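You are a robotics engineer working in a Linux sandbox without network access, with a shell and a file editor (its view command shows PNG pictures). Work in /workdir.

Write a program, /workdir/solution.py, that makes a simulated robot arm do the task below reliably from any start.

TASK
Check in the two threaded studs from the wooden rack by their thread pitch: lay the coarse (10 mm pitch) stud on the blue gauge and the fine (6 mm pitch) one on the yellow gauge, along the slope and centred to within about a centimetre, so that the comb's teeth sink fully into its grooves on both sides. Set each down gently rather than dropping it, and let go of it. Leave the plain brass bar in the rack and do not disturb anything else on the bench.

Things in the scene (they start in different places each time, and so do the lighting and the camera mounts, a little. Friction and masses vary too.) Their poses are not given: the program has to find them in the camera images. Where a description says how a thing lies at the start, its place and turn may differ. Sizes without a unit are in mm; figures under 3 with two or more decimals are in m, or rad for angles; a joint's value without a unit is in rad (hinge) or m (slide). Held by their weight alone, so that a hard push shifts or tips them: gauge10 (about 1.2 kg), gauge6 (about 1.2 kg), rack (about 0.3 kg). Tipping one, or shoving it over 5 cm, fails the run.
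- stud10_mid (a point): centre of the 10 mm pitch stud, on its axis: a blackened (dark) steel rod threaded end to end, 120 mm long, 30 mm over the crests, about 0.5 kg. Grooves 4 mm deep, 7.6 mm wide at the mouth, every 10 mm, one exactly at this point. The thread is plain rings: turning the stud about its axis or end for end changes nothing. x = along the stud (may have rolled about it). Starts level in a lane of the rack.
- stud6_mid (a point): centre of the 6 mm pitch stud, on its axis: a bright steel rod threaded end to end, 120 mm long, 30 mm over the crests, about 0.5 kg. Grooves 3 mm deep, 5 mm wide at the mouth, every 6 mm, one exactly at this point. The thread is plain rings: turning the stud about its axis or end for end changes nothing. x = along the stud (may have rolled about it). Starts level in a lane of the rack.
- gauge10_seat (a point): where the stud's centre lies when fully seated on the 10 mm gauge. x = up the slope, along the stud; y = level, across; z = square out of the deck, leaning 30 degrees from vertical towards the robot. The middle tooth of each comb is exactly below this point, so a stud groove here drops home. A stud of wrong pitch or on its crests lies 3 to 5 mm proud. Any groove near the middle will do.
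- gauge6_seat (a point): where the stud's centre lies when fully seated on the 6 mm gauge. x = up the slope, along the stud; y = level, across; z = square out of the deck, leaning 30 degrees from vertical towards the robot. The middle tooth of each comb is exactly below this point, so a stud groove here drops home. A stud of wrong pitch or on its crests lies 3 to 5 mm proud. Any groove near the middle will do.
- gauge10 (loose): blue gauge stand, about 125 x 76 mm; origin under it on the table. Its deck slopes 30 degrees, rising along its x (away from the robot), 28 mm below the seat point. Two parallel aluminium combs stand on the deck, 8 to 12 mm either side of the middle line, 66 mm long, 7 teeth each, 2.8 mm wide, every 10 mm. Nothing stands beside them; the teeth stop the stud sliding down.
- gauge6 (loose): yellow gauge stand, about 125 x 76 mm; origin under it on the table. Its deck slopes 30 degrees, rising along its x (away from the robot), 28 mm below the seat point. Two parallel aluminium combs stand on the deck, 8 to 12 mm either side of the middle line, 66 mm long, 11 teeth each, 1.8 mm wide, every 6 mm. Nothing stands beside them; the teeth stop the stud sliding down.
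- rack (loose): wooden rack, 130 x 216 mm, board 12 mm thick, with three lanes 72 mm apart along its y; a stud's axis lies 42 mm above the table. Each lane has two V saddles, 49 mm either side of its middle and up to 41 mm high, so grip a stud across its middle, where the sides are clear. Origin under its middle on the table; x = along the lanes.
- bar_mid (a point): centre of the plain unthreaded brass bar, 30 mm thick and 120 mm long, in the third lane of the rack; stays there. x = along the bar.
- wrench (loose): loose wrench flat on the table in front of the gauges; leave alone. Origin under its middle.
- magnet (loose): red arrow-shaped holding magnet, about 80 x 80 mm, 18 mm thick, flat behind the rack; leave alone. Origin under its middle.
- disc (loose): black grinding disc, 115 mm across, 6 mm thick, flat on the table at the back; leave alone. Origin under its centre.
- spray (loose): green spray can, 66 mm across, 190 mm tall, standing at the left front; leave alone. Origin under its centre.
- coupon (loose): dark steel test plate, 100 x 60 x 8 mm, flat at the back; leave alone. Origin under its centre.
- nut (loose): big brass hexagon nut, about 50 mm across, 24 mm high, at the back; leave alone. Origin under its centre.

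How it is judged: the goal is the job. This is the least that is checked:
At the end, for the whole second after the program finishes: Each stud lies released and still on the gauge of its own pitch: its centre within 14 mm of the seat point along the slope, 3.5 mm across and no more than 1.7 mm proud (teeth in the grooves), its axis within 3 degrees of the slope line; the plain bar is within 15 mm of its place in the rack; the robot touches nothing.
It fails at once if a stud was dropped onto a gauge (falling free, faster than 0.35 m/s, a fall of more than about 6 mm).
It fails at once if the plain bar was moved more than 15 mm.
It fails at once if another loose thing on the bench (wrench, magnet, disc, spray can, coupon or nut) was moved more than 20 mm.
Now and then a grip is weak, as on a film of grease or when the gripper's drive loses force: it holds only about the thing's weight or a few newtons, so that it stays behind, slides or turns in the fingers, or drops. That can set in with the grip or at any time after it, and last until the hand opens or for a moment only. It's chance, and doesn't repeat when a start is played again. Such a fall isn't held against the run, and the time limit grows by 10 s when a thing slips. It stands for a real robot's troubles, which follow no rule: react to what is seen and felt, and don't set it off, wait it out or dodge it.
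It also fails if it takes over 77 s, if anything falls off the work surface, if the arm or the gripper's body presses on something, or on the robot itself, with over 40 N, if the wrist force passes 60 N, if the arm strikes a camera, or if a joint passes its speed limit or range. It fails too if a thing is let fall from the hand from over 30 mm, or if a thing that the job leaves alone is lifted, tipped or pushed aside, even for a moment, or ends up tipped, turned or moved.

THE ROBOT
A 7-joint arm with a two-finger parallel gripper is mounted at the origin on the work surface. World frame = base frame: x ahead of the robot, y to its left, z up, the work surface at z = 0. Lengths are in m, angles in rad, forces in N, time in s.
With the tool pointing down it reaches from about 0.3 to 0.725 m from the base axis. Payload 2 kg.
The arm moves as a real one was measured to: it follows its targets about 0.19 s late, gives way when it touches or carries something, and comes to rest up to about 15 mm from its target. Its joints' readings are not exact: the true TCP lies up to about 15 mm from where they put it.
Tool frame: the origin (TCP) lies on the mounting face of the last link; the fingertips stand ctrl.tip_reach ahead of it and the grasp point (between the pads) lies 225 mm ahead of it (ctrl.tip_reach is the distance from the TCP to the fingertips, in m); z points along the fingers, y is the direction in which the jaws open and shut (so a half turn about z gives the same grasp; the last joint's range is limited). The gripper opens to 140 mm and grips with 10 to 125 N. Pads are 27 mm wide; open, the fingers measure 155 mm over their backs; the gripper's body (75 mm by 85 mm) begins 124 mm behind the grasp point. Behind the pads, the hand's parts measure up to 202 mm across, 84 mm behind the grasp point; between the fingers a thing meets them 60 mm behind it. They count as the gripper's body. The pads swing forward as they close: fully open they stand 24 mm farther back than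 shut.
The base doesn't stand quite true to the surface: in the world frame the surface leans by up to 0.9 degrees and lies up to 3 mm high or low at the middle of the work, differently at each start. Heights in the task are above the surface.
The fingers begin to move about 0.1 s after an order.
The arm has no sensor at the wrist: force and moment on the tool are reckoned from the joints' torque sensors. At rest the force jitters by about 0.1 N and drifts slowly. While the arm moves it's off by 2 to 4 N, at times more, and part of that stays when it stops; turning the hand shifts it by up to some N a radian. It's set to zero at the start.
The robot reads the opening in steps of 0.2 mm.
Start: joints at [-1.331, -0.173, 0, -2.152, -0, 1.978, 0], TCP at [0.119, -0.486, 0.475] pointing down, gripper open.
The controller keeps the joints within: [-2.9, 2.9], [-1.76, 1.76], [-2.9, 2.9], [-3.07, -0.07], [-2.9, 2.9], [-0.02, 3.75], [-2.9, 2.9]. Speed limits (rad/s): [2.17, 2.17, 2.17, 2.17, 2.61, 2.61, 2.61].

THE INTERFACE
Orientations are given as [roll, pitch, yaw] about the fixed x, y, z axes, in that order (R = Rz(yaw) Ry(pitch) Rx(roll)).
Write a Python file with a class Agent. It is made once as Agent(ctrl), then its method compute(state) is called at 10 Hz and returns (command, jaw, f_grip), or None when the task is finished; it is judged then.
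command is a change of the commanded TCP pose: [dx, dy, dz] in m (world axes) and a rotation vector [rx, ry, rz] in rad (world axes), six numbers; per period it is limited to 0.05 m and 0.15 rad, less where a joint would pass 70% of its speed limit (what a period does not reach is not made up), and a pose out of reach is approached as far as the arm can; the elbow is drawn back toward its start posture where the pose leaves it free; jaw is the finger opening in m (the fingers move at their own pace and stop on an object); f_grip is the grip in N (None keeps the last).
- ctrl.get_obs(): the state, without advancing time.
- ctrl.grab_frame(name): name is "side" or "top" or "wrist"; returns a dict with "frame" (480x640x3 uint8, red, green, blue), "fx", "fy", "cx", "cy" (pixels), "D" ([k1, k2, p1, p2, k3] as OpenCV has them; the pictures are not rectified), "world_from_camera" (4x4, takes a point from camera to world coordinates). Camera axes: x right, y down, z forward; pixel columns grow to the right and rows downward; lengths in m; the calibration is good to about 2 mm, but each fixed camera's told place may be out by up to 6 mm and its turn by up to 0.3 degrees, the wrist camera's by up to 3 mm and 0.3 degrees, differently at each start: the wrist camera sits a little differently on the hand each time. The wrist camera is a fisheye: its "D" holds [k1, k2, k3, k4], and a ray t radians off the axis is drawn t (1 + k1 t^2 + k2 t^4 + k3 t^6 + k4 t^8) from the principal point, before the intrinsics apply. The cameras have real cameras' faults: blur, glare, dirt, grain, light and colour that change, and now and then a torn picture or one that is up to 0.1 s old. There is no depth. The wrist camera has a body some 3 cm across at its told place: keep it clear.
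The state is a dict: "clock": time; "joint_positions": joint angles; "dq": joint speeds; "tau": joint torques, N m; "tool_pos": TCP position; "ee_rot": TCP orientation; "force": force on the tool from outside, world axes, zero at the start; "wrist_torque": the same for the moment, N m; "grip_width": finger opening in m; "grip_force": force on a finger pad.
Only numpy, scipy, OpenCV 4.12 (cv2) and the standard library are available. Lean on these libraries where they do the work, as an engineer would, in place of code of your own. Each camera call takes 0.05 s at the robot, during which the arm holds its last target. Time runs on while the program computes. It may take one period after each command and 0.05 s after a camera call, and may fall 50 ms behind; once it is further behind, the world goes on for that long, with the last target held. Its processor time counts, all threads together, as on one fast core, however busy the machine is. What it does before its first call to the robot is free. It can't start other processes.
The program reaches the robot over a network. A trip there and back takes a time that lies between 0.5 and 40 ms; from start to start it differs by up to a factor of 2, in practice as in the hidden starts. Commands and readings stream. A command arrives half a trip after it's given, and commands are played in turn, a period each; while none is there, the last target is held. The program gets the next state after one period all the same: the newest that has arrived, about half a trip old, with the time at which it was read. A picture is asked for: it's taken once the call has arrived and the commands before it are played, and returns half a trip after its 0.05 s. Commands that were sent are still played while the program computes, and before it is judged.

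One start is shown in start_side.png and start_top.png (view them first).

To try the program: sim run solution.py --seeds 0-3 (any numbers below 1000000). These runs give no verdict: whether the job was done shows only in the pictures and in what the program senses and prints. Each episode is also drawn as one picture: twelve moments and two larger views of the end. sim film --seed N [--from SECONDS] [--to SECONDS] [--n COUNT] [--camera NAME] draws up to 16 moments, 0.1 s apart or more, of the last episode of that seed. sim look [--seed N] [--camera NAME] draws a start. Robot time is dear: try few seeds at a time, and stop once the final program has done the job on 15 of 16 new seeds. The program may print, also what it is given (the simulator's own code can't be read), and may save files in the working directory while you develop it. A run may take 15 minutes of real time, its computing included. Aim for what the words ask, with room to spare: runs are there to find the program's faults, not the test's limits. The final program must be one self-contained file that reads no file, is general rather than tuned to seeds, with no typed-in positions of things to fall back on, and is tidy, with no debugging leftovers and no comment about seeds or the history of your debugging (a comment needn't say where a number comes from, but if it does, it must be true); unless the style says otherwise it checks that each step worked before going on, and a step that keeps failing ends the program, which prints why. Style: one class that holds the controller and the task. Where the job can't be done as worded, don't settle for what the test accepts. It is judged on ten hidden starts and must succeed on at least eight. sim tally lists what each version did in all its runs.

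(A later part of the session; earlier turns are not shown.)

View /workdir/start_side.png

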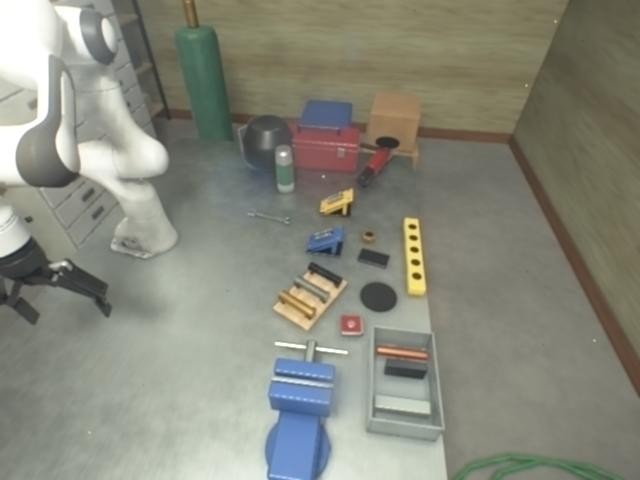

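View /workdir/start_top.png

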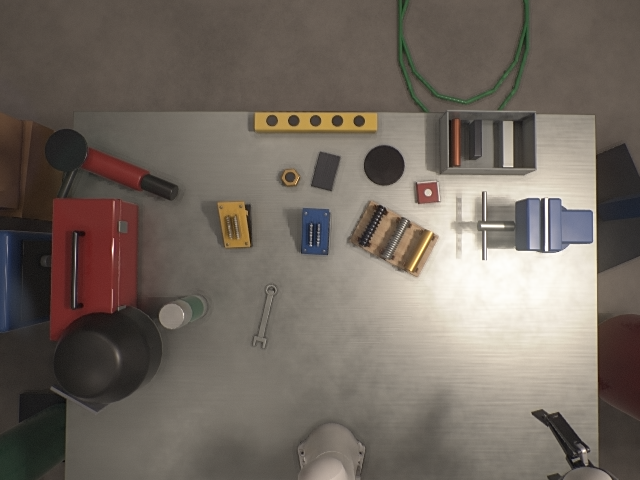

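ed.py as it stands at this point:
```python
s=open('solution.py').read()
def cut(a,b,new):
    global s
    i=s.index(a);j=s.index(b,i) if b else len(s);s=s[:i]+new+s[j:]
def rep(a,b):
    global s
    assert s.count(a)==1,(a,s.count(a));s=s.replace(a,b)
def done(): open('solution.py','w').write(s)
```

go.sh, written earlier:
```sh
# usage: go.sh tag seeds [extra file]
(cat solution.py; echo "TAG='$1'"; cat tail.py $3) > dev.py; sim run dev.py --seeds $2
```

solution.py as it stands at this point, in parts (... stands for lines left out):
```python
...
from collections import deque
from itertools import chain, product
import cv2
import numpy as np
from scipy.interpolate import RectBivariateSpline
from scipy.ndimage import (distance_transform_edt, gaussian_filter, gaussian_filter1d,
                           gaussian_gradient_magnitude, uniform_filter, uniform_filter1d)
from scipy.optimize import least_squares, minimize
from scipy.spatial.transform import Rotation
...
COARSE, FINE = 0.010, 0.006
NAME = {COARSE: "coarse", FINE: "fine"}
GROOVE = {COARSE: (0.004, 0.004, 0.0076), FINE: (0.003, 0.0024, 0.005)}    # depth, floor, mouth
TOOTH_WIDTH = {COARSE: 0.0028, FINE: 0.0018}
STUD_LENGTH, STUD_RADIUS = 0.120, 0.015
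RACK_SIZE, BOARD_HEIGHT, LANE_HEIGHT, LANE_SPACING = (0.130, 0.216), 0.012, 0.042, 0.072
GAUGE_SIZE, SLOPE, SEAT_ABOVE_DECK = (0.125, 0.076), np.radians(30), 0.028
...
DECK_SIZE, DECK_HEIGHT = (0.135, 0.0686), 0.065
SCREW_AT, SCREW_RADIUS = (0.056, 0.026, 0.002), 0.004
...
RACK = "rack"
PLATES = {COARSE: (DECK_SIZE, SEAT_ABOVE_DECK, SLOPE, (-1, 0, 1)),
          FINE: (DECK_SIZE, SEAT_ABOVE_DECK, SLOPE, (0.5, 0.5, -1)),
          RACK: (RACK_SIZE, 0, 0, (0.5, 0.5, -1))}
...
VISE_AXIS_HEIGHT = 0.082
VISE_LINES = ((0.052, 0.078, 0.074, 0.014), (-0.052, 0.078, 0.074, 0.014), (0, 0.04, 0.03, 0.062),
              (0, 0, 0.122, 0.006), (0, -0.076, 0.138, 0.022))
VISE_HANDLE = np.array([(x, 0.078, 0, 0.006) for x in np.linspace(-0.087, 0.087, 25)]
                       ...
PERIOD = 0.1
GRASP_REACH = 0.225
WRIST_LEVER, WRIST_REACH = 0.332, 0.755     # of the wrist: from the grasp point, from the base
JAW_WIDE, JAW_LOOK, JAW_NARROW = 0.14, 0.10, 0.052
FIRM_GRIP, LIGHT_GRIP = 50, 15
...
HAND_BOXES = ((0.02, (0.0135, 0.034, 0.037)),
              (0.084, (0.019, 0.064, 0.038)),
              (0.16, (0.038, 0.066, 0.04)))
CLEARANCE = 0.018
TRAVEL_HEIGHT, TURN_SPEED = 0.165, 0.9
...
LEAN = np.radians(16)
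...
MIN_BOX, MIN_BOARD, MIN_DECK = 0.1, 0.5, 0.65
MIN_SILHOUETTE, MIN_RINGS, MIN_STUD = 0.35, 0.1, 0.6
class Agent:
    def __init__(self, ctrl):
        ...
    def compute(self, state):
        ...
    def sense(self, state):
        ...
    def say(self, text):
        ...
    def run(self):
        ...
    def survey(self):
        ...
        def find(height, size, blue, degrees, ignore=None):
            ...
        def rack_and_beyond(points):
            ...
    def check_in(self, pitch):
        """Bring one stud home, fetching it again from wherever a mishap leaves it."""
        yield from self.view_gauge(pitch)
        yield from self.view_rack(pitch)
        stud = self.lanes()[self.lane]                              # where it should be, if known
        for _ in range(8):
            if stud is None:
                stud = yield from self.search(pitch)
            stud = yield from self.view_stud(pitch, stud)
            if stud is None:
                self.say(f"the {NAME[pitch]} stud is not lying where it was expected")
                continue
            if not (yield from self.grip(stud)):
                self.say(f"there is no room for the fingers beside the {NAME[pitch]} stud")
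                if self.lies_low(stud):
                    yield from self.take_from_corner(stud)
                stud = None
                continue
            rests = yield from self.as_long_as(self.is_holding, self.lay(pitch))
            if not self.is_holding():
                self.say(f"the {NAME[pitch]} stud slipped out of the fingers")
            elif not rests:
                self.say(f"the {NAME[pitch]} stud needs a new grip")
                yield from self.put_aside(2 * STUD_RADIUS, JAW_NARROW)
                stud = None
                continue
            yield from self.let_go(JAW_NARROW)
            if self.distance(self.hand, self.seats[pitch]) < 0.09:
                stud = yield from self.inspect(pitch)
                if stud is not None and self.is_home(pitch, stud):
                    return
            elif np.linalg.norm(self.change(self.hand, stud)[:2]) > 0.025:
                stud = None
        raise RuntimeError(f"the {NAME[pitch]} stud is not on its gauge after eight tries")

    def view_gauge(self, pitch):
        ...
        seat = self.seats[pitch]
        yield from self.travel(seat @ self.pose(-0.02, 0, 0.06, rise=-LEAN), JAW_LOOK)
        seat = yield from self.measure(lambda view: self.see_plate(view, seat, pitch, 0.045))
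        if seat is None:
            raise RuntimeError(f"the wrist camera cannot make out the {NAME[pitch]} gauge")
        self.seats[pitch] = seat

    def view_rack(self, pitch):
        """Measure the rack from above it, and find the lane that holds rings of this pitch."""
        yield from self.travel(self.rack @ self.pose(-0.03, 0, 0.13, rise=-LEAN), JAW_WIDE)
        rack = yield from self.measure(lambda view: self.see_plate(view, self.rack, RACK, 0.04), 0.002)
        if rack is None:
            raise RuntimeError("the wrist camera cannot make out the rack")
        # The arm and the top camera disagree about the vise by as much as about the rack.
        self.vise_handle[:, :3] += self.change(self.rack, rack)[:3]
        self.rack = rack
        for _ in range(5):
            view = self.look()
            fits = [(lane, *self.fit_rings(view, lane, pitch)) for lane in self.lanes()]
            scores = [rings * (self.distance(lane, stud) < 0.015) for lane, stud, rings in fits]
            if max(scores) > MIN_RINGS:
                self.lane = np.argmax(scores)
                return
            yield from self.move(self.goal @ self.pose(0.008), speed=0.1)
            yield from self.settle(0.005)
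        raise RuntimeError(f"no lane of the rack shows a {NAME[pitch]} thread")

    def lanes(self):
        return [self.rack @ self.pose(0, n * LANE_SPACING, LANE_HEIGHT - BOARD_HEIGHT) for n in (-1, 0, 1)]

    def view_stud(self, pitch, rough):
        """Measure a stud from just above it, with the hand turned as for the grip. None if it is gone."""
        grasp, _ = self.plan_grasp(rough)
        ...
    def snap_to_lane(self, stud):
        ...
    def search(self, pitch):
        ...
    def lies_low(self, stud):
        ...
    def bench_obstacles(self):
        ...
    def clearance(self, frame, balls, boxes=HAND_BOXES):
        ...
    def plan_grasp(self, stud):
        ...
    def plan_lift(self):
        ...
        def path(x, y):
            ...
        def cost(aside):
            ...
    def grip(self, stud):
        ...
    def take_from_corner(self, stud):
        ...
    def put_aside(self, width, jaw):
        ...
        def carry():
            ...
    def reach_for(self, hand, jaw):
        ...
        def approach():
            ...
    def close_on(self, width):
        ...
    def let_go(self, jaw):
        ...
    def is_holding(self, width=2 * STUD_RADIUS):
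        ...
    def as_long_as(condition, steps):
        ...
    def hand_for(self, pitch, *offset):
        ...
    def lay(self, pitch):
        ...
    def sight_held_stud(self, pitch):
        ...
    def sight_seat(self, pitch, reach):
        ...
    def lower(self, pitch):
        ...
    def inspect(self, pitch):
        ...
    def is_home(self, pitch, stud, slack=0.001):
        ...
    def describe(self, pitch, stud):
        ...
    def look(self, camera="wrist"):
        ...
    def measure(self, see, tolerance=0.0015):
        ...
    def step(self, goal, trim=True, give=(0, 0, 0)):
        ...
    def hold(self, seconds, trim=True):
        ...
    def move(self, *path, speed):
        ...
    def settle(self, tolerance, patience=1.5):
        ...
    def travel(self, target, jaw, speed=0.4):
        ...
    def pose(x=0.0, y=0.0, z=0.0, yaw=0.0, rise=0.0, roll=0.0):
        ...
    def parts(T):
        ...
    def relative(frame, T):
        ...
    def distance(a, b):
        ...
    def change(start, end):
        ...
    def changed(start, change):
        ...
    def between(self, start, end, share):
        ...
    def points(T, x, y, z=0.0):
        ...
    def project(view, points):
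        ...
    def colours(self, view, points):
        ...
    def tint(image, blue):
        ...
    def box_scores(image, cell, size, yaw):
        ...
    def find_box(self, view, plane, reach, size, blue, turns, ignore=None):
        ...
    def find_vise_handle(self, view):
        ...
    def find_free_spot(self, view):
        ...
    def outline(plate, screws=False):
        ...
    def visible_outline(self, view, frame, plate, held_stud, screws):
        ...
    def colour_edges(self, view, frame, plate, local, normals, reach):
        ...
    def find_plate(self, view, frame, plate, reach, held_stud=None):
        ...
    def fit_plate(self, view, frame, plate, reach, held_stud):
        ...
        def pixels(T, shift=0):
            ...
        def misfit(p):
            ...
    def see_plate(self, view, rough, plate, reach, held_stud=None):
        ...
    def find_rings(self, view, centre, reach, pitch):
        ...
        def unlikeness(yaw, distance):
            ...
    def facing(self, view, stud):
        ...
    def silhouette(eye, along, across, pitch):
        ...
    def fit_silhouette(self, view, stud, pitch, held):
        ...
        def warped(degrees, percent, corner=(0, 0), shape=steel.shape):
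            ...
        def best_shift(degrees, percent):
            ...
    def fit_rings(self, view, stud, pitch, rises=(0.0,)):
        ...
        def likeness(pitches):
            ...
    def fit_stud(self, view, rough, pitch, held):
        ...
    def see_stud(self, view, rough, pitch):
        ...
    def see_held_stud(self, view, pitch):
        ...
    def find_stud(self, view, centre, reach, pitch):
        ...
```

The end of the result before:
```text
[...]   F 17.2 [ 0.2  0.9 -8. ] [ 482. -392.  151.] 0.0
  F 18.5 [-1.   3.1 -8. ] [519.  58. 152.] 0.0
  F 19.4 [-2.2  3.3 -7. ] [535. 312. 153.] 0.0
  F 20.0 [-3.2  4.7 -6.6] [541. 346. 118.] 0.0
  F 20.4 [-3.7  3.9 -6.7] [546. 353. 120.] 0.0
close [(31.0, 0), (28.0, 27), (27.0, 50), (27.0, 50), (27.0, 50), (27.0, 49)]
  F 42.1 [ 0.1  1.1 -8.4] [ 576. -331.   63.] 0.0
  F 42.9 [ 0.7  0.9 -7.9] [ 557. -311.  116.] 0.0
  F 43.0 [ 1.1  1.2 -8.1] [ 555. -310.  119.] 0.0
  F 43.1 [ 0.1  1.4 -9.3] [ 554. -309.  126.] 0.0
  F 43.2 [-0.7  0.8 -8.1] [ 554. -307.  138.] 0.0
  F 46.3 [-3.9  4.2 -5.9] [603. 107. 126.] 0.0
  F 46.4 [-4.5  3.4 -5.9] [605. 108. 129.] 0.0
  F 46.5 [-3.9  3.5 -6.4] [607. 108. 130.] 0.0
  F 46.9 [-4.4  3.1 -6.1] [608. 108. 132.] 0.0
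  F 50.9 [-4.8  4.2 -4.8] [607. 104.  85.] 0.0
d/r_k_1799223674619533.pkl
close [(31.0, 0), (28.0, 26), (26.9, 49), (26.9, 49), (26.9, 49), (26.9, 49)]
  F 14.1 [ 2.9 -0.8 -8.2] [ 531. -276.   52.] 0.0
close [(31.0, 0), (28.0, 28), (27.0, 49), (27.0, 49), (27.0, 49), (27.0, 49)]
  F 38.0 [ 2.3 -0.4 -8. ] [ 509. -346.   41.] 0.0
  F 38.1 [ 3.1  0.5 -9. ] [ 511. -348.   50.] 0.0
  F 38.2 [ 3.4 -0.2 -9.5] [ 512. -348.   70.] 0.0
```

```bash
cd /workdir && sim run solution.py --seeds 100-103; sim tally | tail -2
```

```text
seed 100: ran (50.86 s, 0.24 s of it while the program computed)
  peaks (forces smoothed over 0.04 s; joint_speed as a share of its limit): {'wrist_N': 7.53, 'joint_speed': 0.38}
  printed:
     26.0 s: the fine stud lies -1.6 mm along, -0.5 mm across, -2.9 mm above and -0.5 degrees off the seat
     49.5 s: the coarse stud lies -2.1 mm along, -0.0 mm across, -2.5 mm above and 0.0 degrees off the seat
     49.5 s: both studs are checked in
seed 101: ran (50.42 s, 0.2 s of it while the program computed)
  peaks (forces smoothed over 0.04 s; joint_speed as a share of its limit): {'wrist_N': 7.59, 'joint_speed': 0.45}
  printed:
     25.7 s: the coarse stud lies -3.0 mm along, 0.4 mm across, -2.4 mm above and -0.3 degrees off the seat
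     49.1 s: the fine stud lies -2.3 mm along, 1.2 mm across, -2.5 mm above and 0.9 degrees off the seat
     49.1 s: both studs are checked in
seed 102: ran (35.61 s, 0.15 s of it while the program computed)
  peaks (forces smoothed over 0.04 s; joint_speed as a share of its limit): {'wrist_N': 7.69, 'joint_speed': 0.35}
  printed:
     24.6 s: the fine stud lies -1.7 mm along, 0.2 mm across, -2.0 mm above and 0.2 degrees off the seat
     34.3 s: giving up: no lane of the rack shows a coarse thread
seed 103: ran (48.38 s, 0.11 s of it while the program computed)
  peaks (forces smoothed over 0.04 s; joint_speed as a share of its limit): {'wrist_N': 6.81, 'joint_speed': 0.38}
  printed:
     25.9 s: the coarse stud lies -2.2 mm along, -0.2 mm across, -2.6 mm above and 0.3 degrees off the seat
     47.1 s: the fine stud lies -1.6 mm along, 0.2 mm across, -3.4 mm above and -1.1 degrees off the seat
     47.1 s: both studs are checked in
seed 100 drawn, picture: /workdir/pics/film_38_100.png
seed 101 drawn, picture: /workdir/pics/film_38_101.png
seed 102 drawn, picture: /workdir/pics/film_38_102.png
seed 103 drawn, picture: /workdir/pics/film_38_103.png
4 run
version 17, dev.py: 2 runs, on seeds 9,11; peak wrist force 12 N, highest fall 0 mm, largest shift of a thing to be left alone 0 mm
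version 18, solution.py as it stands: 4 runs, on seeds 100-103; peak wrist force 8 N, highest fall 0 mm, largest shift of a thing to be left alone 1 mm
```

View /workdir/pics/film_38_102.png

```bash
cd /workdir && bash go.sh l 102; cat rep.py sheet.py; python3 rep.py d/r_l_*.pkl 25 36
```

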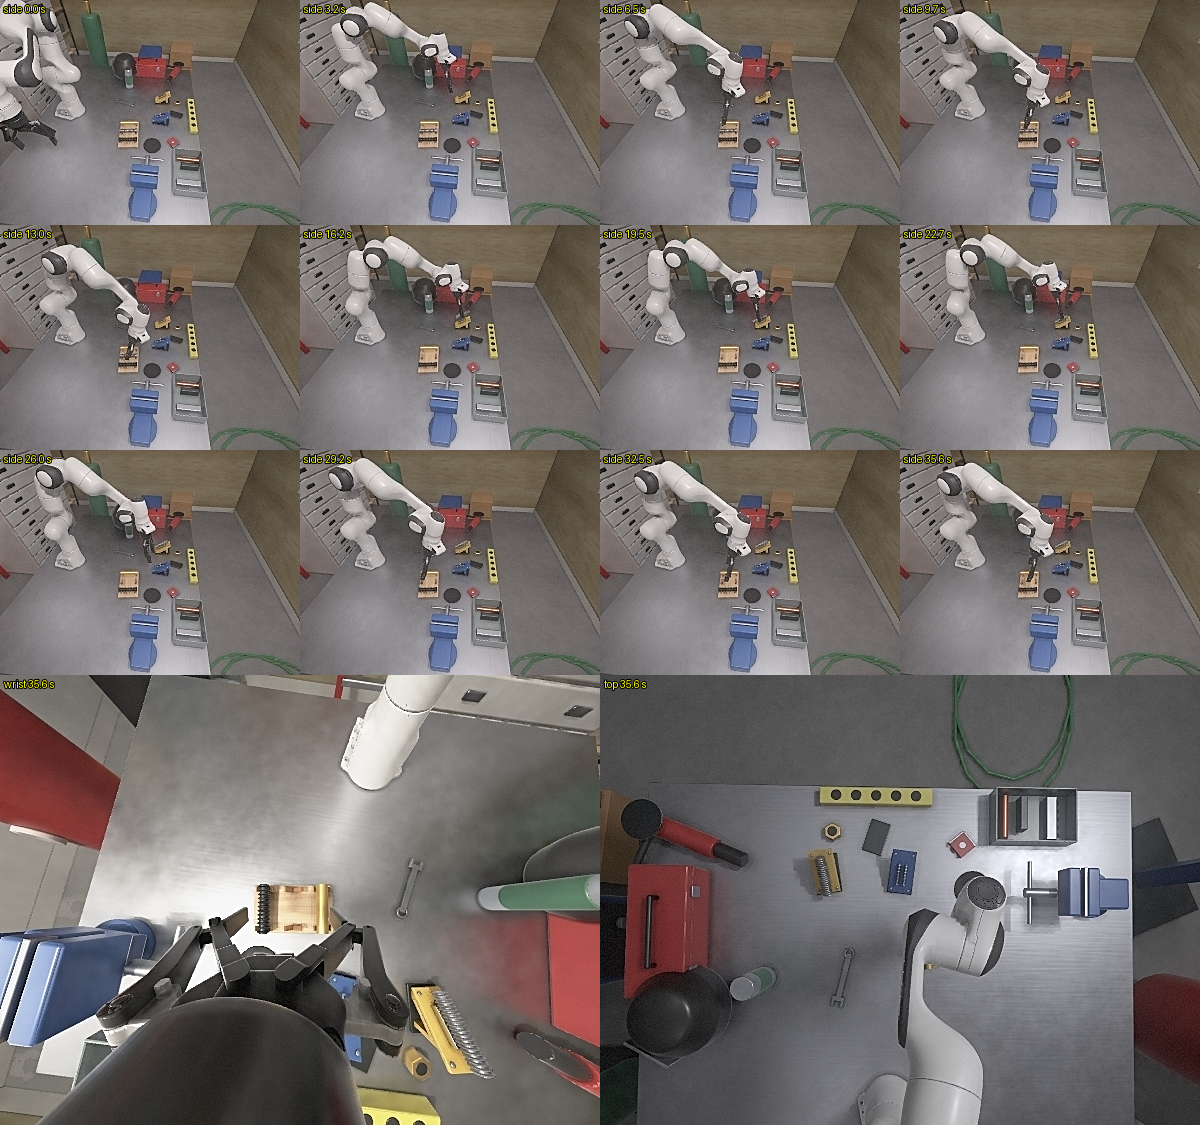

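```text
seed 102: ran (36.31 s, 0.42 s of it while the program computed)
  peaks (forces smoothed over 0.04 s; joint_speed as a share of its limit): {'wrist_N': 7.37, 'joint_speed': 0.35}
  printed:
     25.2 s: the fine stud lies -1.6 mm along, 0.2 mm across, -2.3 mm above and 0.1 degrees off the seat
     35.0 s: giving up: no lane of the rack shows a coarse thread
    d/r_l_1799224193195795.pkl
seed 102 drawn, picture: /workdir/pics/film_39_102.png
1 run
from sheet import *
np.set_printoptions(precision=1,suppress=True,linewidth=170,floatmode='fixed');U=np.array([1e3]*3+[57.3]*3)
rel=lambda a,b:A.parts(np.linalg.inv(a)@b)*U
if __name__=='__main__':
  log,calls=pickle.load(open(sys.argv[1],'rb'));t0,t1=map(float,sys.argv[2:4] or (0,99))
  for n,t,h,j,a,k,r,S,H in calls:
    if not t0<=t<=t1: continue
    if n=='fit_plate' and a[3]<.002: print('%.1f deck'%t,(A.parts(r[0])*U)[:4],'%.2f'%r[1])
    if n=='fit_silhouette': print('%.1f'%t,'held' if a[3] else 'stud',rel(h,r[0])[:5] if a[3] else (A.parts(r[0])*U)[:5],'%.2f'%r[1],end=' ')
    if n=='fit_rings' and len(a)<4: print('rings',rel(a[1],r[0])[[2,4]],'%.2f'%r[1])
    if n=='is_home':
        print('%.1f HOME'%t,r,rel(S[a[0]],a[1]))
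        if j==0 and len(sys.argv)>4:
            for st,g,hh,_,_ in log:
                if t-3.6<st['clock']<t+.8: print('    %.1f'%st['clock'],rel(S[a[0]],g@H)[:3],rel(S[a[0]],hh@H),st['force']@S[a[0]][:3,:3],round(st['grip_width'],4),round(st['grip_force']))
# sheet.py file [from to]: wrist crops with the logged fits
from solution import *
import pickle,sys
A=Agent.__new__(Agent)
def draw(v,studs=(),seats=(),txt='',S=2,x0=215,y0=185,w=155,h=220):
    im=cv2.resize(v['frame'][y0:y0+h,x0:x0+w,::-1],None,fx=S,fy=S,interpolation=cv2.INTER_CUBIC);im=(255*(im/255)**.75).astype(np.uint8)
    def dots(P,c):
        for u in (A.project(v,P).reshape(-1,2)-[x0,y0]+.5)*S-.5: cv2.circle(im,tuple(int(k) for k in u.round()),0,c,-1)
    for s in studs:
        F=A.facing(v,s)[0];dots(A.points(F,np.linspace(-.06,.06,90)[:,None],np.array([-.015,.015])),(0,0,255));dots(A.points(F,np.array([[-.06],[.06]]),np.linspace(-.02,.02,40)),(0,0,255))
    for s in seats: dots(A.points(s,*A.outline(FINE,1)[0].T),(0,255,0))
    cv2.putText(im,txt,(3,16),0,.55,(0,255,255),1);return im
def save(I,n=5,name='m.png'):
    I=I+[I[0]*0]*(-len(I)%n);cv2.imwrite(name,np.vstack([np.hstack(I[k:k+n]) for k in range(0,len(I),n)]))
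if __name__=='__main__':
    log,calls=pickle.load(open(sys.argv[1],'rb'));I=[];t0,t1=map(float,sys.argv[2:4] or (0,99))
    for n,t,h,j,a,k,v,*_ in calls:
        if n=='look' and len(v['D'])==4 and t0<=t<=t1:
            t0=t+.6
            g=lambda m:[c[6][0] for c in calls if c[0]==m and c[4][0] is v]
            I.append(draw(v,g('fit_silhouette'),g('fit_plate')[-1:],'%.1f'%t))
    save(I,6)
25.0 stud [671.1 193.9  85.0   9.2  30.0] 0.66 rings [-1.1 -0.0] 0.64
25.2 HOME True [-1.6  0.2 -2.3  0.1  0.0  0.1]
27.3 deck [673.7 -33.2  84.4  -7.2] 0.91
27.4 deck [673.6 -33.1  84.7  -7.2] 0.90
30.1 deck [ 477.8 -220.2    8.0    7.9] 0.77
30.3 deck [ 478.1 -219.0    3.4    7.8] 0.86
30.5 deck [ 478.0 -219.2    4.2    7.6] 0.78
rings [12.9 -0.0] 0.05
rings [18.0 -0.0] -0.03
rings [20.6 -0.0] -0.08
rings [14.0 -0.0] 0.03
rings [20.3 -0.0] 0.01
rings [21.6 -0.0] -0.04
rings [13.9 -0.0] 0.03
rings [21.5 -0.0] 0.04
rings [37.9 -0.0] -0.05
rings [13.8 -0.0] 0.03
rings [22.6 -0.0] 0.01
rings [-37.7  -0.0] -0.11
rings [15.0 -0.0] 0.02
rings [22.5 -0.0] 0.04
rings [37.4 -0.0] -0.07
```

```bash
cd /workdir && cat > v.py <<'EOF'
from rep import *
log,calls=pickle.load(open(sys.argv[1],'rb'))
I=[]
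for n,t,h,j,a,k,v,*_ in calls:
    if n=='look' and len(v['D'])==4 and j>.13:
        st=[c[4][1] for c in calls if c[0]=='fit_rings' and c[4][0] is v]
        pl=[c[6] for c in calls if c[0]=='fit_plate' and c[4][0] is v][-1:]
        for p in pl: print(t,A.parts(p[0])*U,p[1])
        print([round(c[6][1],2) for c in calls if c[0]=='fit_rings' and c[4][0] is v])
        S=4;x0,y0=250,205
        im=draw(v,st,(),'%.1f'%t,S=S,x0=x0,y0=y0,w=125,h=100)
        for p in pl:
            for u in (A.project(v,A.points(p[0],*A.outline(RACK)[0].T))-[x0,y0]+.5)*S: cv2.circle(im,tuple(int(k) for k in u),1,(0,255,0),-1)
        I.append(im)
save(I[:9],3)
EOF
python3 v.py d/r_l_*.pkl
```

View /workdir/m.png

```text
7.4333 [ 473.8 -189.7    9.0    7.6   -0.0    0.0] 0.7582417582417582
[]
7.65 [ 473.8 -189.7    9.0    7.5   -0.0    0.0] 0.7637362637362637
[]
[np.float64(-0.05), np.float64(0.6), np.float64(0.01)]
30.1083 [ 477.8 -220.2    8.0    7.9   -0.0    0.0] 0.7692307692307693
[]
30.275 [ 478.1 -219.0    3.4    7.8   -0.0    0.0] 0.8571428571428571
[]
30.5 [ 478.0 -219.2    4.2    7.6   -0.0    0.0] 0.7802197802197802
[]
[np.float64(0.05), np.float64(-0.03), np.float64(-0.08)]
[np.float64(0.03), np.float64(0.01), np.float64(-0.04)]
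[np.float64(0.03), np.float64(0.04), np.float64(-0.05)]
[np.float64(0.03), np.float64(0.01), np.float64(-0.11)]
[np.float64(0.02), np.float64(0.04), np.float64(-0.07)]
```

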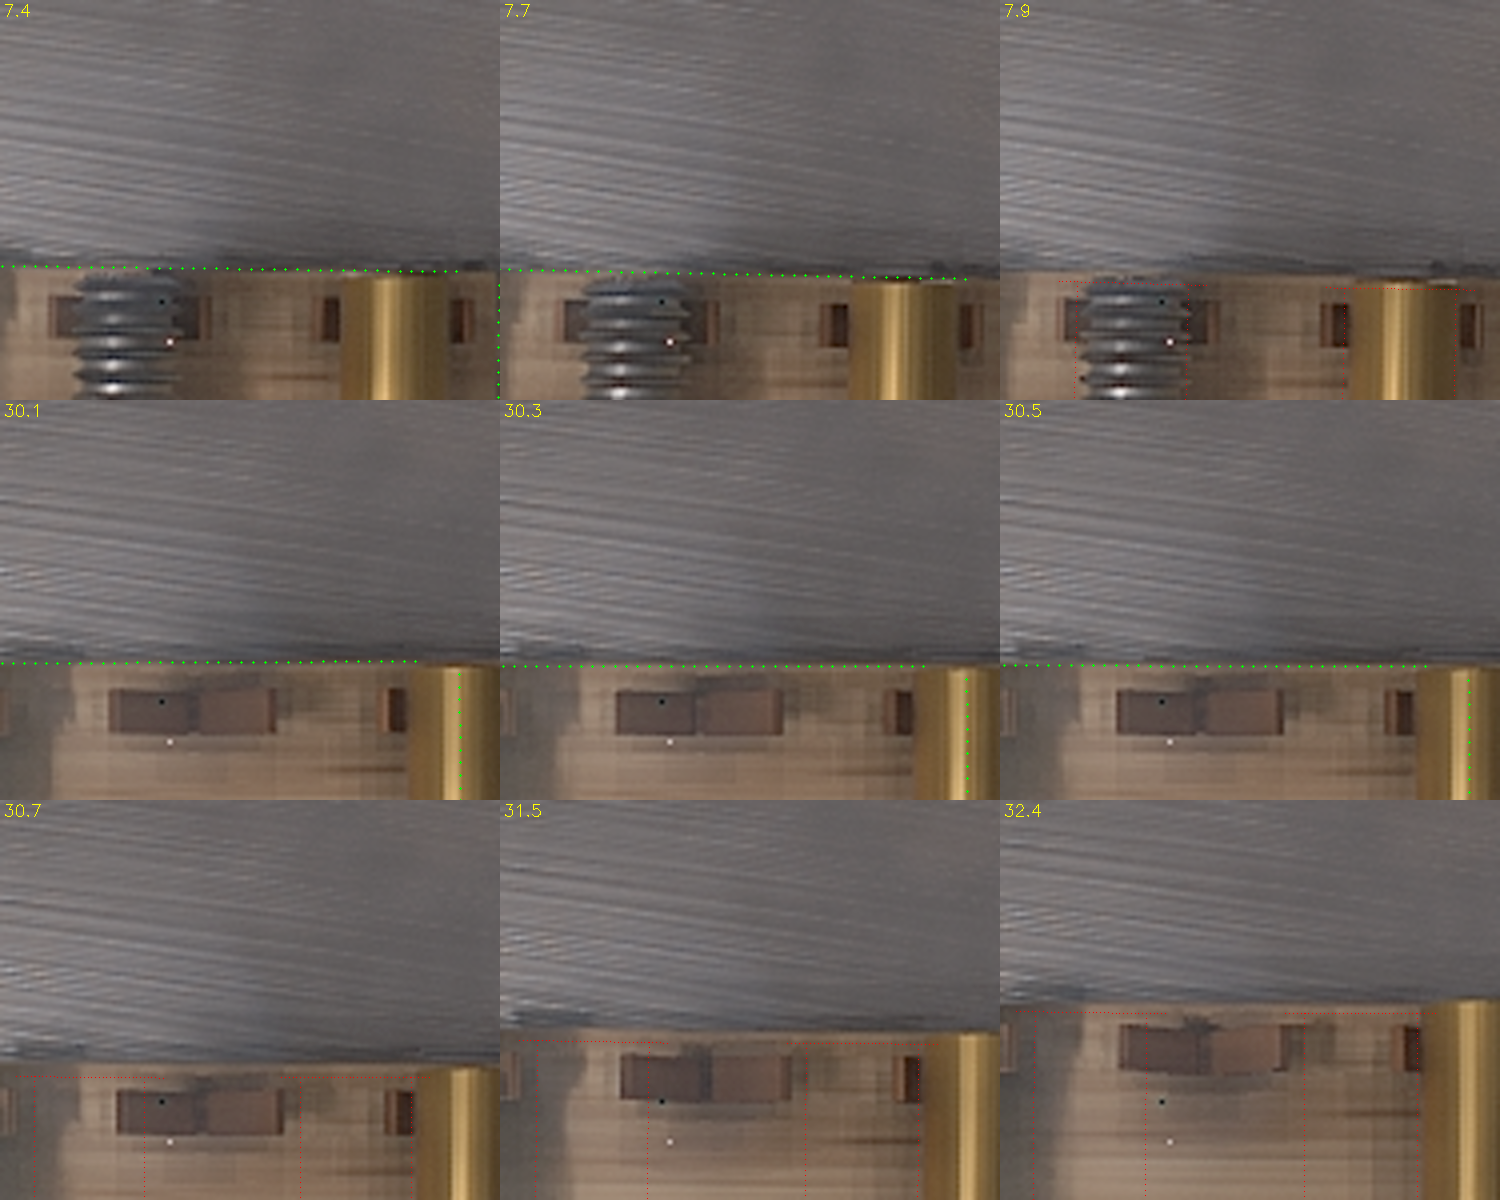

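```bash
cd /workdir && ls d | wc -l; ls d; cat > rk.py <<'EOF'
from rep import *
import glob
out=[]
for f in sorted(glob.glob('d/r_*.pkl')):
    try: log,calls=pickle.load(open(f,'rb'))
    except Exception as e: continue
    last=-9
    for c in calls:
        if c[0]=='fit_plate' and c[4][2]=='rack' and c[4][3]<.002:
            out.append((f,c[1],c[4][0],c[6][0],c[6][1],c[1]>last+2)); last=c[1]
pickle.dump(out,open('racks.pkl','wb'));print(len(out),sum(o[5] for o in out))
I=[]
for f,t,v,T,s,first in out:
    if first:
        x,y=np.mgrid[-.11:.11:.00125,-.17:.17:.00125]
        im=A.colours(v,A.points(T,x,y))[...,::-1].astype(np.uint8).copy()
        cv2.rectangle(im,(int(.062/.00125),int(.045/.00125)),(int(.278/.00125),int(.175/.00125)),(0,255,0))
        cv2.putText(im,'%d %.2f'%(len(I),s),(3,14),0,.5,(0,255,255));I.append(im)
save(I[-42:],6)
EOF
python3 rk.py
```

View /workdir/m.png

```text
11
p1_1799214967312.pkl
p1_1799214967906.pkl
r_a_1799215967404247.pkl
r_j_1799222696381224.pkl
r_j_1799223012849231.pkl
r_j_1799223353346366.pkl
r_k_1799223673629093.pkl
r_k_1799223674619533.pkl
r_l_1799224193195795.pkl
start_1799214257114.pkl
start_1799214257170.pkl
27 12
```

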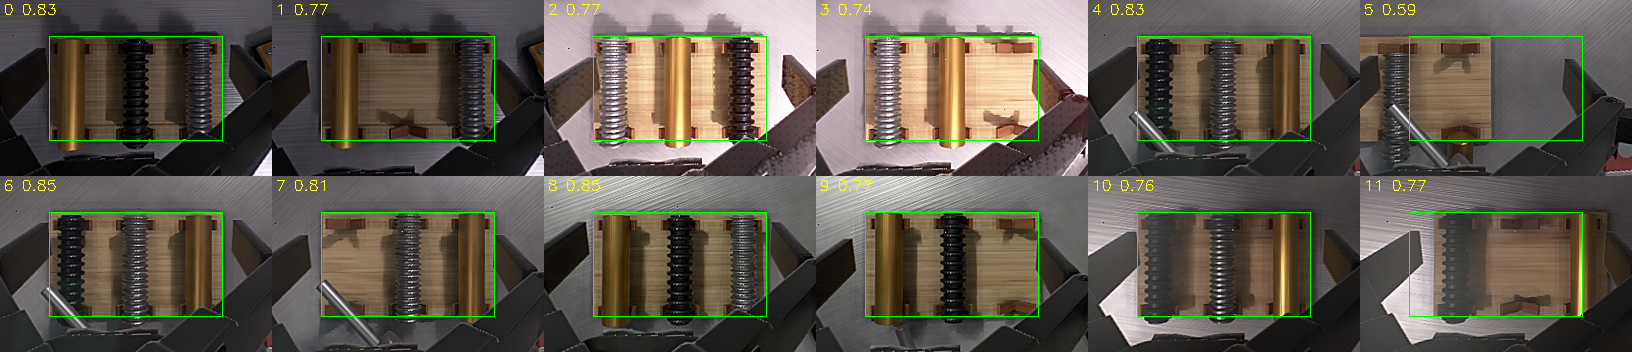

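```bash
cd /workdir && cat > v2.py <<'EOF'
from rep import *
import time
R=pickle.load(open('racks.pkl','rb'))
rng=np.random.default_rng(0)
for f,t,v,T,s,first in R:
    rough=T@A.pose(*rng.uniform(-.02,.02,2),rng.uniform(-.01,.01))
    t0=time.time()
    b,sc=A.find_box(v,rough,(0.13,0.18),RACK_SIZE,False,[0])
    t1=time.time()
    r=A.see_plate(v,b,RACK,.012)
    t2=time.time();A.fit_rings(v,T,COARSE)
    print(f[-9:],'%.1f'%t,rel(T,b)[:3],'%.2f'%sc,None if r is None else rel(T,r)[:4],'%.3f %.3f %.3f'%(t1-t0,t2-t1,time.time()-t2))
log,calls=pickle.load(open(R[-1][0],'rb'))
L=[c for c in calls if c[0]=='look' and len(c[6]['D'])==4]
pick=[min(L,key=lambda c:abs(c[1]-t))[6]['frame'][...,::-1] for t in (5,7.5,18,30)]
save(pick,2)
EOF
python3 v2.py
```

View /workdir/m.png

```text
81224.pkl 8.3 [ 0.5  0.8 -9.2] 0.46 [0.0 0.0 0.0 0.0] 0.008 0.082 0.009
81224.pkl 8.5 [-4.3 -2.5  8.3] 0.56 [-0.0  0.0 -0.0  0.0] 0.005 0.075 0.008
81224.pkl 54.5 [-0.7 -0.8  0.9] 0.61 [-0.0  0.0 -0.0 -0.0] 0.003 0.063 0.007
81224.pkl 54.6 [  2.4 -37.4  -9.9] 0.52 [ -0.3 -44.1   4.0   0.0] 0.003 0.091 0.009
49231.pkl 7.5 [ -0.7 -43.7   4.6] 0.55 [ -0.2 -45.6   3.3  -0.2] 0.004 0.077 0.009
49231.pkl 7.7 [ 2.0 -0.5  0.8] 0.53 [0.0 0.0 0.0 0.0] 0.004 0.068 0.008
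49231.pkl 63.7 [ 2.0 36.9 -9.4] 0.60 [  1.0  38.3 -14.0   0.3] 0.004 0.083 0.007
49231.pkl 63.8 [-0.0 41.8  2.9] 0.60 [-0.2 43.2 -0.0  0.2] 0.004 0.065 0.008
46366.pkl 8.8 [-0.4  0.3  9.9] 0.57 [-0.0  0.0 -0.0 -0.0] 0.003 0.060 0.007
46366.pkl 9.0 [-0.8 37.4  3.0] 0.57 [-0.2 43.6  1.4  0.1] 0.004 0.067 0.008
46366.pkl 54.6 [   2.5 -114.4   -7.3] 0.43 [   0.4 -115.0    1.3    0.3] 0.003 0.069 0.008
46366.pkl 54.8 [  -1.1 -114.0   -3.8] 0.45 [   0.5 -115.3   -0.6    0.4] 0.004 0.060 0.008
46366.pkl 54.9 [  -0.6 -109.4    8.7] 0.46 [   0.1 -113.1    4.3    0.2] 0.004 0.059 0.007
46366.pkl 55.1 [  -0.7 -112.1   -3.6] 0.45 [   0.2 -114.7    1.7    0.1] 0.003 0.063 0.005
29093.pkl 8.9 [-1.2 -1.5 -2.2] 0.59 [ 0.0 -0.0 -0.0 -0.0] 0.003 0.057 0.008
29093.pkl 9.0 [-4.4 -0.9  2.5] 0.58 [ 0.0 -0.0  0.0 -0.0] 0.004 0.062 0.008
29093.pkl 35.2 [-1.6 -1.7  5.7] 0.61 [-0.0  0.0 -0.0  0.0] 0.004 0.067 0.008
29093.pkl 35.4 [-0.4  0.1 -8.8] 0.49 [ 0.0  0.0  0.0 -0.0] 0.004 0.062 0.008
19533.pkl 8.4 [-1.6  1.0 -1.0] 0.55 [ 0.0 -0.0 -0.0  0.0] 0.004 0.063 0.008
19533.pkl 8.6 [  1.9 -40.8  -9.0] 0.46 [  1.0 -42.7  -6.7   0.1] 0.004 0.072 0.008
19533.pkl 32.4 [ 1.2 -2.1 -8.2] 0.55 [-0.1  0.1  0.1 -0.0] 0.004 0.065 0.008
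19533.pkl 32.6 [-1.8  1.9  3.4] 0.65 [0.0 0.0 0.1 0.0] 0.003 0.062 0.007
95795.pkl 7.4 [ 3.0  2.7 -2.7] 0.46 [0.0 0.0 0.1 0.0] 0.004 0.060 0.008
95795.pkl 7.7 [-0.8  0.2  8.5] 0.47 [-0.0 -0.0 -0.1  0.0] 0.003 0.063 0.008
95795.pkl 30.1 [-2.4 58.2 -0.0] 0.44 [ 0.6 71.6 -6.2 -0.1] 0.004 0.065 0.008
95795.pkl 30.3 [-3.0 74.8  9.9] 0.44 [-0.7 74.0  6.6 -0.1] 0.004 0.067 0.008
95795.pkl 30.5 [-2.0 58.4  5.2] 0.43 [-0.3 71.1 -1.1  0.2] 0.003 0.069 0.008
```

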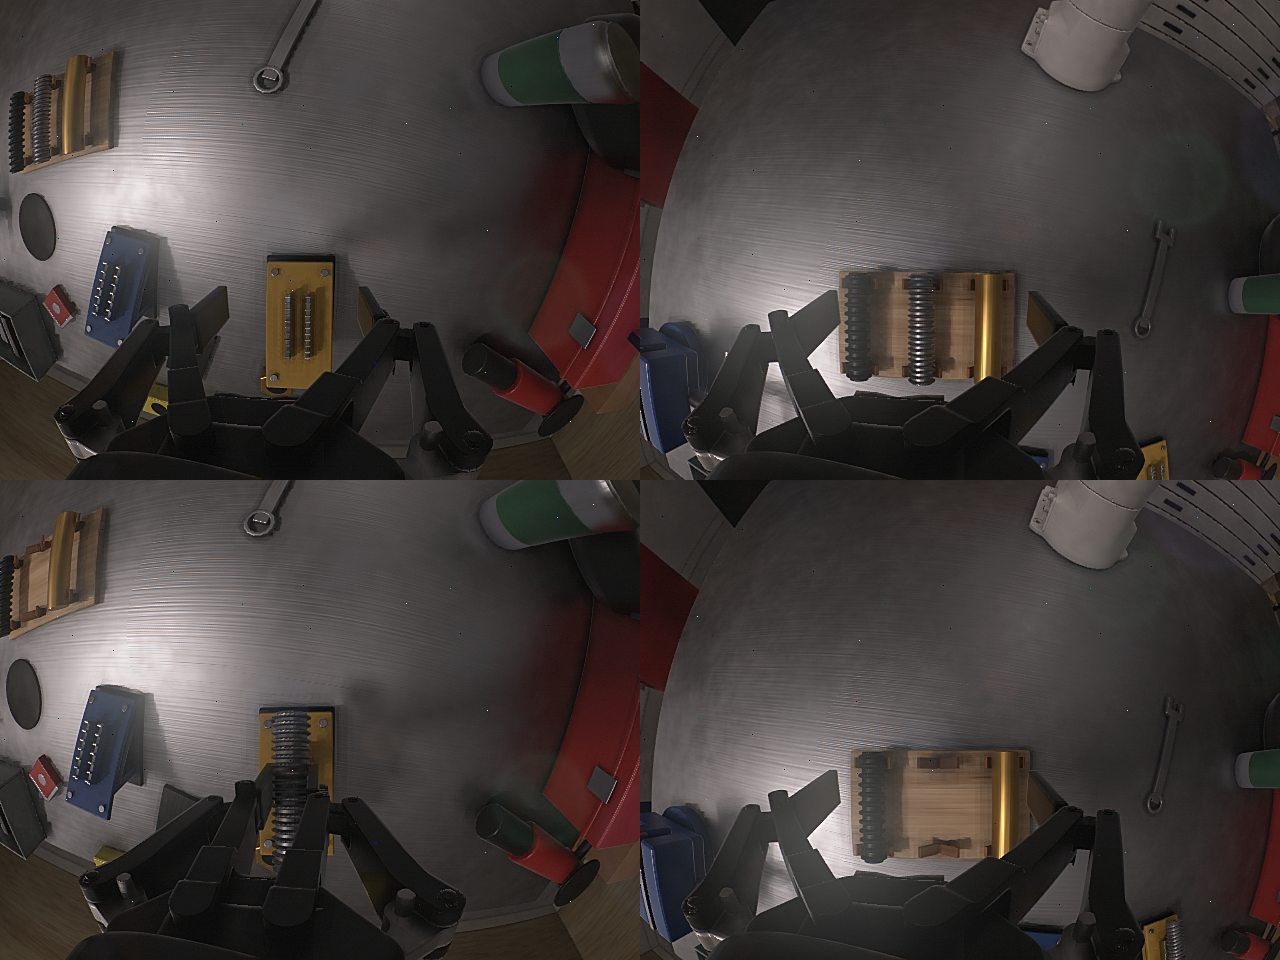

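```bash
cd /workdir && cat > v2.py <<'EOF'
from rep import *
import time
R=pickle.load(open('racks.pkl','rb'))
rng=np.random.default_rng(0)
for f,t,v,T,s,first in R:
    rough=T@A.pose(*rng.uniform(-.025,.025,2),rng.uniform(-.015,.015),rng.uniform(-.04,.04))
    b=A.find_plate(v,rough,RACK,.04)
    print(f[-9:],'%.1f'%t,end=' ')
    for p in (COARSE,FINE):
        t0=time.time()
        r=A.find_stud(v,A.points(rough,0,0,.03),.12,p)
        t1=time.time()
        ys=np.arange(-.12,.121,.01)
        sc=np.array([A.fit_rings(v,b@A.pose(0,y,.03),p)[1] for y in ys])
        k=sc.argmax()
        print('|',None if r is None else rel(T,r)[:4],'scan %.0f %.2f next %.2f'%(rel(T,b@A.pose(0,ys[k]))[1],sc[k],sc[abs(ys-ys[k])>.035].max()),end=' ')
    print('%.2f %.2f'%(t1-t0,time.time()-t1))
EOF
python3 v2.py
```

```text
81224.pkl 8.3 | [-0.3  1.2 30.9 -0.2] scan 4 0.68 next 0.06 | [-0.6 73.6 29.7 -0.2] scan 74 0.54 next 0.17 0.25 0.15
81224.pkl 8.5 | [-0.3  1.7 31.7 -0.5] scan -1 0.61 next 0.36 | [-0.6 73.8 28.8 -0.4] scan 79 0.48 next 0.11 0.26 0.16
81224.pkl 54.5 | None scan 70 0.43 next 0.10 | [-0.5 74.0 29.3 -0.1] scan 70 0.50 next 0.08 0.17 0.10
81224.pkl 54.6 | None scan 72 0.48 next 0.04 | [-0.2 73.8 30.1 -0.1] scan 72 0.45 next 0.08 0.25 0.16
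49231.pkl 7.5 | [-0.2 72.9 28.4  0.2] scan 71 0.70 next 0.04 | [ -0.6 -70.7  34.1  -0.5] scan -69 0.62 next 0.12 0.17 0.11
49231.pkl 7.7 | [-0.8 73.3 28.7  0.3] scan 70 0.65 next 0.38 | [ -0.8 -70.2  34.9  -0.6] scan -70 0.58 next 0.11 0.17 0.11
49231.pkl 63.7 | None scan -65 0.44 next 0.04 | [  5.2 -70.0  34.9  -0.3] scan -65 0.57 next 0.02 0.17 0.10
49231.pkl 63.8 | None scan -68 0.41 next 0.06 | [ -1.2 -70.6  33.3  -0.7] scan -68 0.60 next 0.01 0.25 0.10
46366.pkl 8.8 | [ -0.4 -71.1  33.7  -1.2] scan -70 0.40 next 0.07 | [-0.9  2.0 29.7  1.5] scan 10 0.52 next 0.07 0.17 0.10
46366.pkl 9.0 | [ -0.3 -71.2  33.7  -1.6] scan 7 0.39 next 0.31 | [-0.7  1.8 28.1  0.9] scan 7 0.51 next 0.09 0.17 0.11
46366.pkl 54.6 | None scan -111 0.06 next 0.02 | [  15.7 -112.9   33.7   -1.1] scan -111 0.28 next 0.06 0.26 0.17
46366.pkl 54.8 | None scan 87 0.01 next 0.00 | [  15.8 -114.3   32.6   -2.1] scan -113 0.31 next 0.06 0.26 0.16
46366.pkl 54.9 | None scan -109 0.05 next 0.02 | [  15.2 -112.8   36.8   -2.5] scan -109 0.28 next 0.08 0.24 0.16
46366.pkl 55.1 | None scan 87 0.02 next 0.01 | [  16.3 -113.9   33.7    0.6] scan -113 0.28 next 0.08 0.36 0.10
29093.pkl 8.9 | [ -0.3 -71.1  33.3  -1.3] scan -68 0.42 next 0.00 | [-1.0  1.9 29.1  1.5] scan 2 0.54 next 0.05 0.27 0.16
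29093.pkl 9.0 | [ -0.3 -71.4  33.6  -1.3] scan -77 0.46 next 0.01 | [-0.9  1.8 29.0  0.8] scan 3 0.59 next 0.09 0.27 0.17
29093.pkl 35.2 | None scan -77 0.06 next 0.00 | [-0.1  1.2 30.8 -0.3] scan 3 0.57 next 0.04 0.26 0.14
29093.pkl 35.4 | None scan 1 0.33 next 0.03 | [-0.2  1.5 28.7  0.5] scan 1 0.56 next 0.04 0.24 0.15
19533.pkl 8.4 | [-0.8  3.1 32.8  0.0] scan -0 0.74 next 0.04 | [-1.1 74.0 31.5  0.3] scan 70 0.46 next 0.20 0.16 0.09
19533.pkl 8.6 | [-1.1  2.6 32.5  1.0] scan 5 0.74 next 0.31 | [-1.2 74.4 30.4 -0.4] scan 75 0.39 next 0.17 0.15 0.09
19533.pkl 32.4 | [-0.9  3.8 34.0  0.5] scan -0 0.75 next 0.01 | None scan 10 0.18 next 0.12 0.55 0.10
19533.pkl 32.6 | [-0.1  3.2 33.0  0.3] scan 2 0.75 next 0.02 | None scan -8 0.17 next 0.04 0.69 0.14
95795.pkl 7.4 | [ -0.4 -71.3  31.9  -0.2] scan 6 0.42 next 0.35 | [-0.5  0.3 25.6  0.4] scan -4 0.51 next 0.02 0.21 0.14
95795.pkl 7.7 | [ -0.3 -71.4  31.4  -0.0] scan -3 0.45 next 0.35 | [-0.5  0.9 25.9  1.2] scan -3 0.54 next 0.06 0.24 0.14
95795.pkl 30.1 | [ -1.2 -41.0  32.4  -0.4] scan -41 0.37 next 0.03 | None scan 19 0.04 next 0.04 0.77 0.15
95795.pkl 30.3 | [ -1.6 -42.3  36.9  -0.3] scan -41 0.37 next 0.04 | None scan 19 0.05 next 0.04 0.65 0.09
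95795.pkl 30.5 | [ -1.3 -42.1  36.3  -0.2] scan -50 0.36 next 0.04 | None scan 60 0.06 next 0.05 0.64 0.10
```

```bash
cd /workdir && cat > e.py <<'EOF'
from ed import *
cut('    def view_rack(self, pitch):','    def lanes(self):','''    def view_rack(self, pitch):
        """Find the stud of this pitch from above the rack, and measure the rack. None if it is not there."""
        for aside in (0, 0.03, -0.03):
            yield from self.travel(self.rack @ self.pose(-0.03, aside, 0.13, rise=-LEAN), JAW_WIDE)
            stud = self.find_stud(self.look(), self.lanes()[1][:3, 3], 0.12, pitch)
            if stud is not None:
                break
        else:
            return None
        # The rods' edges resemble the board's, so its outline is sought only where the stud puts it.
        self.lane = np.argmin([self.distance(lane, stud) for lane in self.lanes()])
        rough = self.pose(*self.change(self.lanes()[self.lane], stud)[:3]) @ self.rack
        exact = yield from self.measure(lambda view: self.see_plate(view, rough, RACK, 0.014), 0.002)
        rack = rough if exact is None else exact
        # The arm and the top camera disagree about the vise by as much as about the rack.
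        self.vise_handle[:, :3] += self.change(self.rack, rack)[:3]
        self.rack = rack
        return self.snap_to_lane(stud)

''')
rep('''        yield from self.view_rack(pitch)
        stud = self.lanes()[self.lane]                              # where it should be, if known
''','''        stud = yield from self.view_rack(pitch)                     # where it should be, if known
''')
done()
EOF
python3 e.py; rm d/r_j* d/r_k* d/r_l*; bash go.sh m 102,104-106; sim tally | tail -2
```

```text
seed 102: ran (48.91 s, 0.32 s of it while the program computed)
  peaks (forces smoothed over 0.04 s; joint_speed as a share of its limit): {'wrist_N': 7.68, 'joint_speed': 0.35}
  printed:
     24.9 s: the fine stud lies -1.7 mm along, 0.1 mm across, -2.2 mm above and 0.1 degrees off the seat
     47.6 s: the coarse stud lies -2.2 mm along, 0.0 mm across, -2.0 mm above and -0.1 degrees off the seat
     47.6 s: both studs are checked in
    d/r_m_1799224682762968.pkl
seed 104: ran (57.01 s, 0.64 s of it while the program computed)
  peaks (forces smoothed over 0.04 s; joint_speed as a share of its limit): {'wrist_N': 7.35, 'joint_speed': 0.48}
  printed:
     11.3 s: the fine stud is not lying where it was expected
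     32.9 s: the fine stud lies -1.4 mm along, 0.3 mm across, -2.8 mm above and 0.7 degrees off the seat
     55.7 s: the coarse stud lies -2.0 mm along, -0.5 mm across, -1.3 mm above and -0.2 degrees off the seat
     55.7 s: both studs are checked in
    d/r_m_1799224683109386.pkl
seed 105: ran (47.99 s, 0.25 s of it while the program computed)
  peaks (forces smoothed over 0.04 s; joint_speed as a share of its limit): {'wrist_N': 7.38, 'joint_speed': 0.34}
  printed:
     24.9 s: the fine stud lies -1.7 mm along, 0.1 mm across, -0.2 mm above and -0.4 degrees off the seat
     46.7 s: the coarse stud lies -2.0 mm along, 0.4 mm across, -2.5 mm above and -0.1 degrees off the seat
     46.7 s: both studs are checked in
    d/r_m_1799224683224647.pkl
seed 106: ran (50.9 s, 0.33 s of it while the program computed)
  peaks (forces smoothed over 0.04 s; joint_speed as a share of its limit): {'wrist_N': 7.28, 'joint_speed': 0.47}
  printed:
     25.8 s: the coarse stud lies -2.9 mm along, -0.8 mm across, -1.9 mm above and -0.0 degrees off the seat
     49.5 s: the fine stud lies -2.1 mm along, -0.2 mm across, -3.5 mm above and 0.8 degrees off the seat
     49.5 s: both studs are checked in
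    d/r_m_1799224683131866.pkl
seed 102 drawn, picture: /workdir/pics/film_43_102.png
seed 104 drawn, picture: /workdir/pics/film_43_104.png
seed 105 drawn, picture: /workdir/pics/film_43_105.png
seed 106 drawn, picture: /workdir/pics/film_43_106.png
4 run
version 20, dev.py: 4 runs, on seeds 102,104-106; peak wrist force 8 N, highest fall 0 mm, largest shift of a thing to be left alone 1 mm
The program as it stands hasn't run.
```

```bash
cd /workdir && python3 rep.py d/r_m_1799224683109386.pkl 6 19; python3 sheet.py d/r_m_1799224683109386.pkl 6 19
```

View /workdir/m.png

```text
rings [ 3.8 -0.0] 0.63
8.3 stud [ 544.6 -363.8   49.9   -0.6   -0.0] 0.40 rings [-4.9 -0.0] 0.64
8.3 deck [ 545.0 -294.2   13.7   -0.4] 0.81
8.7 deck [ 545.0 -294.2   14.0   -0.4] 0.82
10.0 stud [ 559.1 -360.3   52.9   -0.1   -0.0] 0.34 rings [-8.0 -0.0] 0.58
10.2 stud [ 547.2 -371.8   28.0   -0.1   -0.0] 0.30 rings [19.9 -0.0] 0.66
10.4 stud [ 547.6 -370.4   29.6   -1.4   -0.0] 0.33 rings [17.3 -0.0] 0.63
10.6 stud [ 547.6 -371.3   28.7   -0.9   -0.0] 0.32 rings [18.6 -0.0] 0.63
10.8 stud [ 547.6 -371.2   29.3   -0.7   -0.0] 0.32 rings [18.6 -0.0] 0.63
11.0 stud [ 547.5 -371.4   28.8   -0.7   -0.0] 0.31 rings [18.6 -0.0] 0.64
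11.1 stud [ 547.5 -371.1   29.3   -0.8   -0.0] 0.31 rings [18.6 -0.0] 0.64
rings [20.7 -0.0] 0.54
13.2 stud [ 543.2 -364.2   51.0   -0.1   -0.0] 0.39 rings [-6.4 -0.0] 0.56
15.0 stud [ 548.2 -361.1   50.0    0.3   -0.0] 0.41 rings [-3.5 -0.0] 0.61
15.1 stud [ 541.4 -360.2   52.9    0.2   -0.0] 0.35 rings [-6.9 -0.0] 0.49
15.4 stud [ 548.4 -360.5   51.6    1.0   -0.0] 0.31 rings [-5.8 -0.0] 0.61
```

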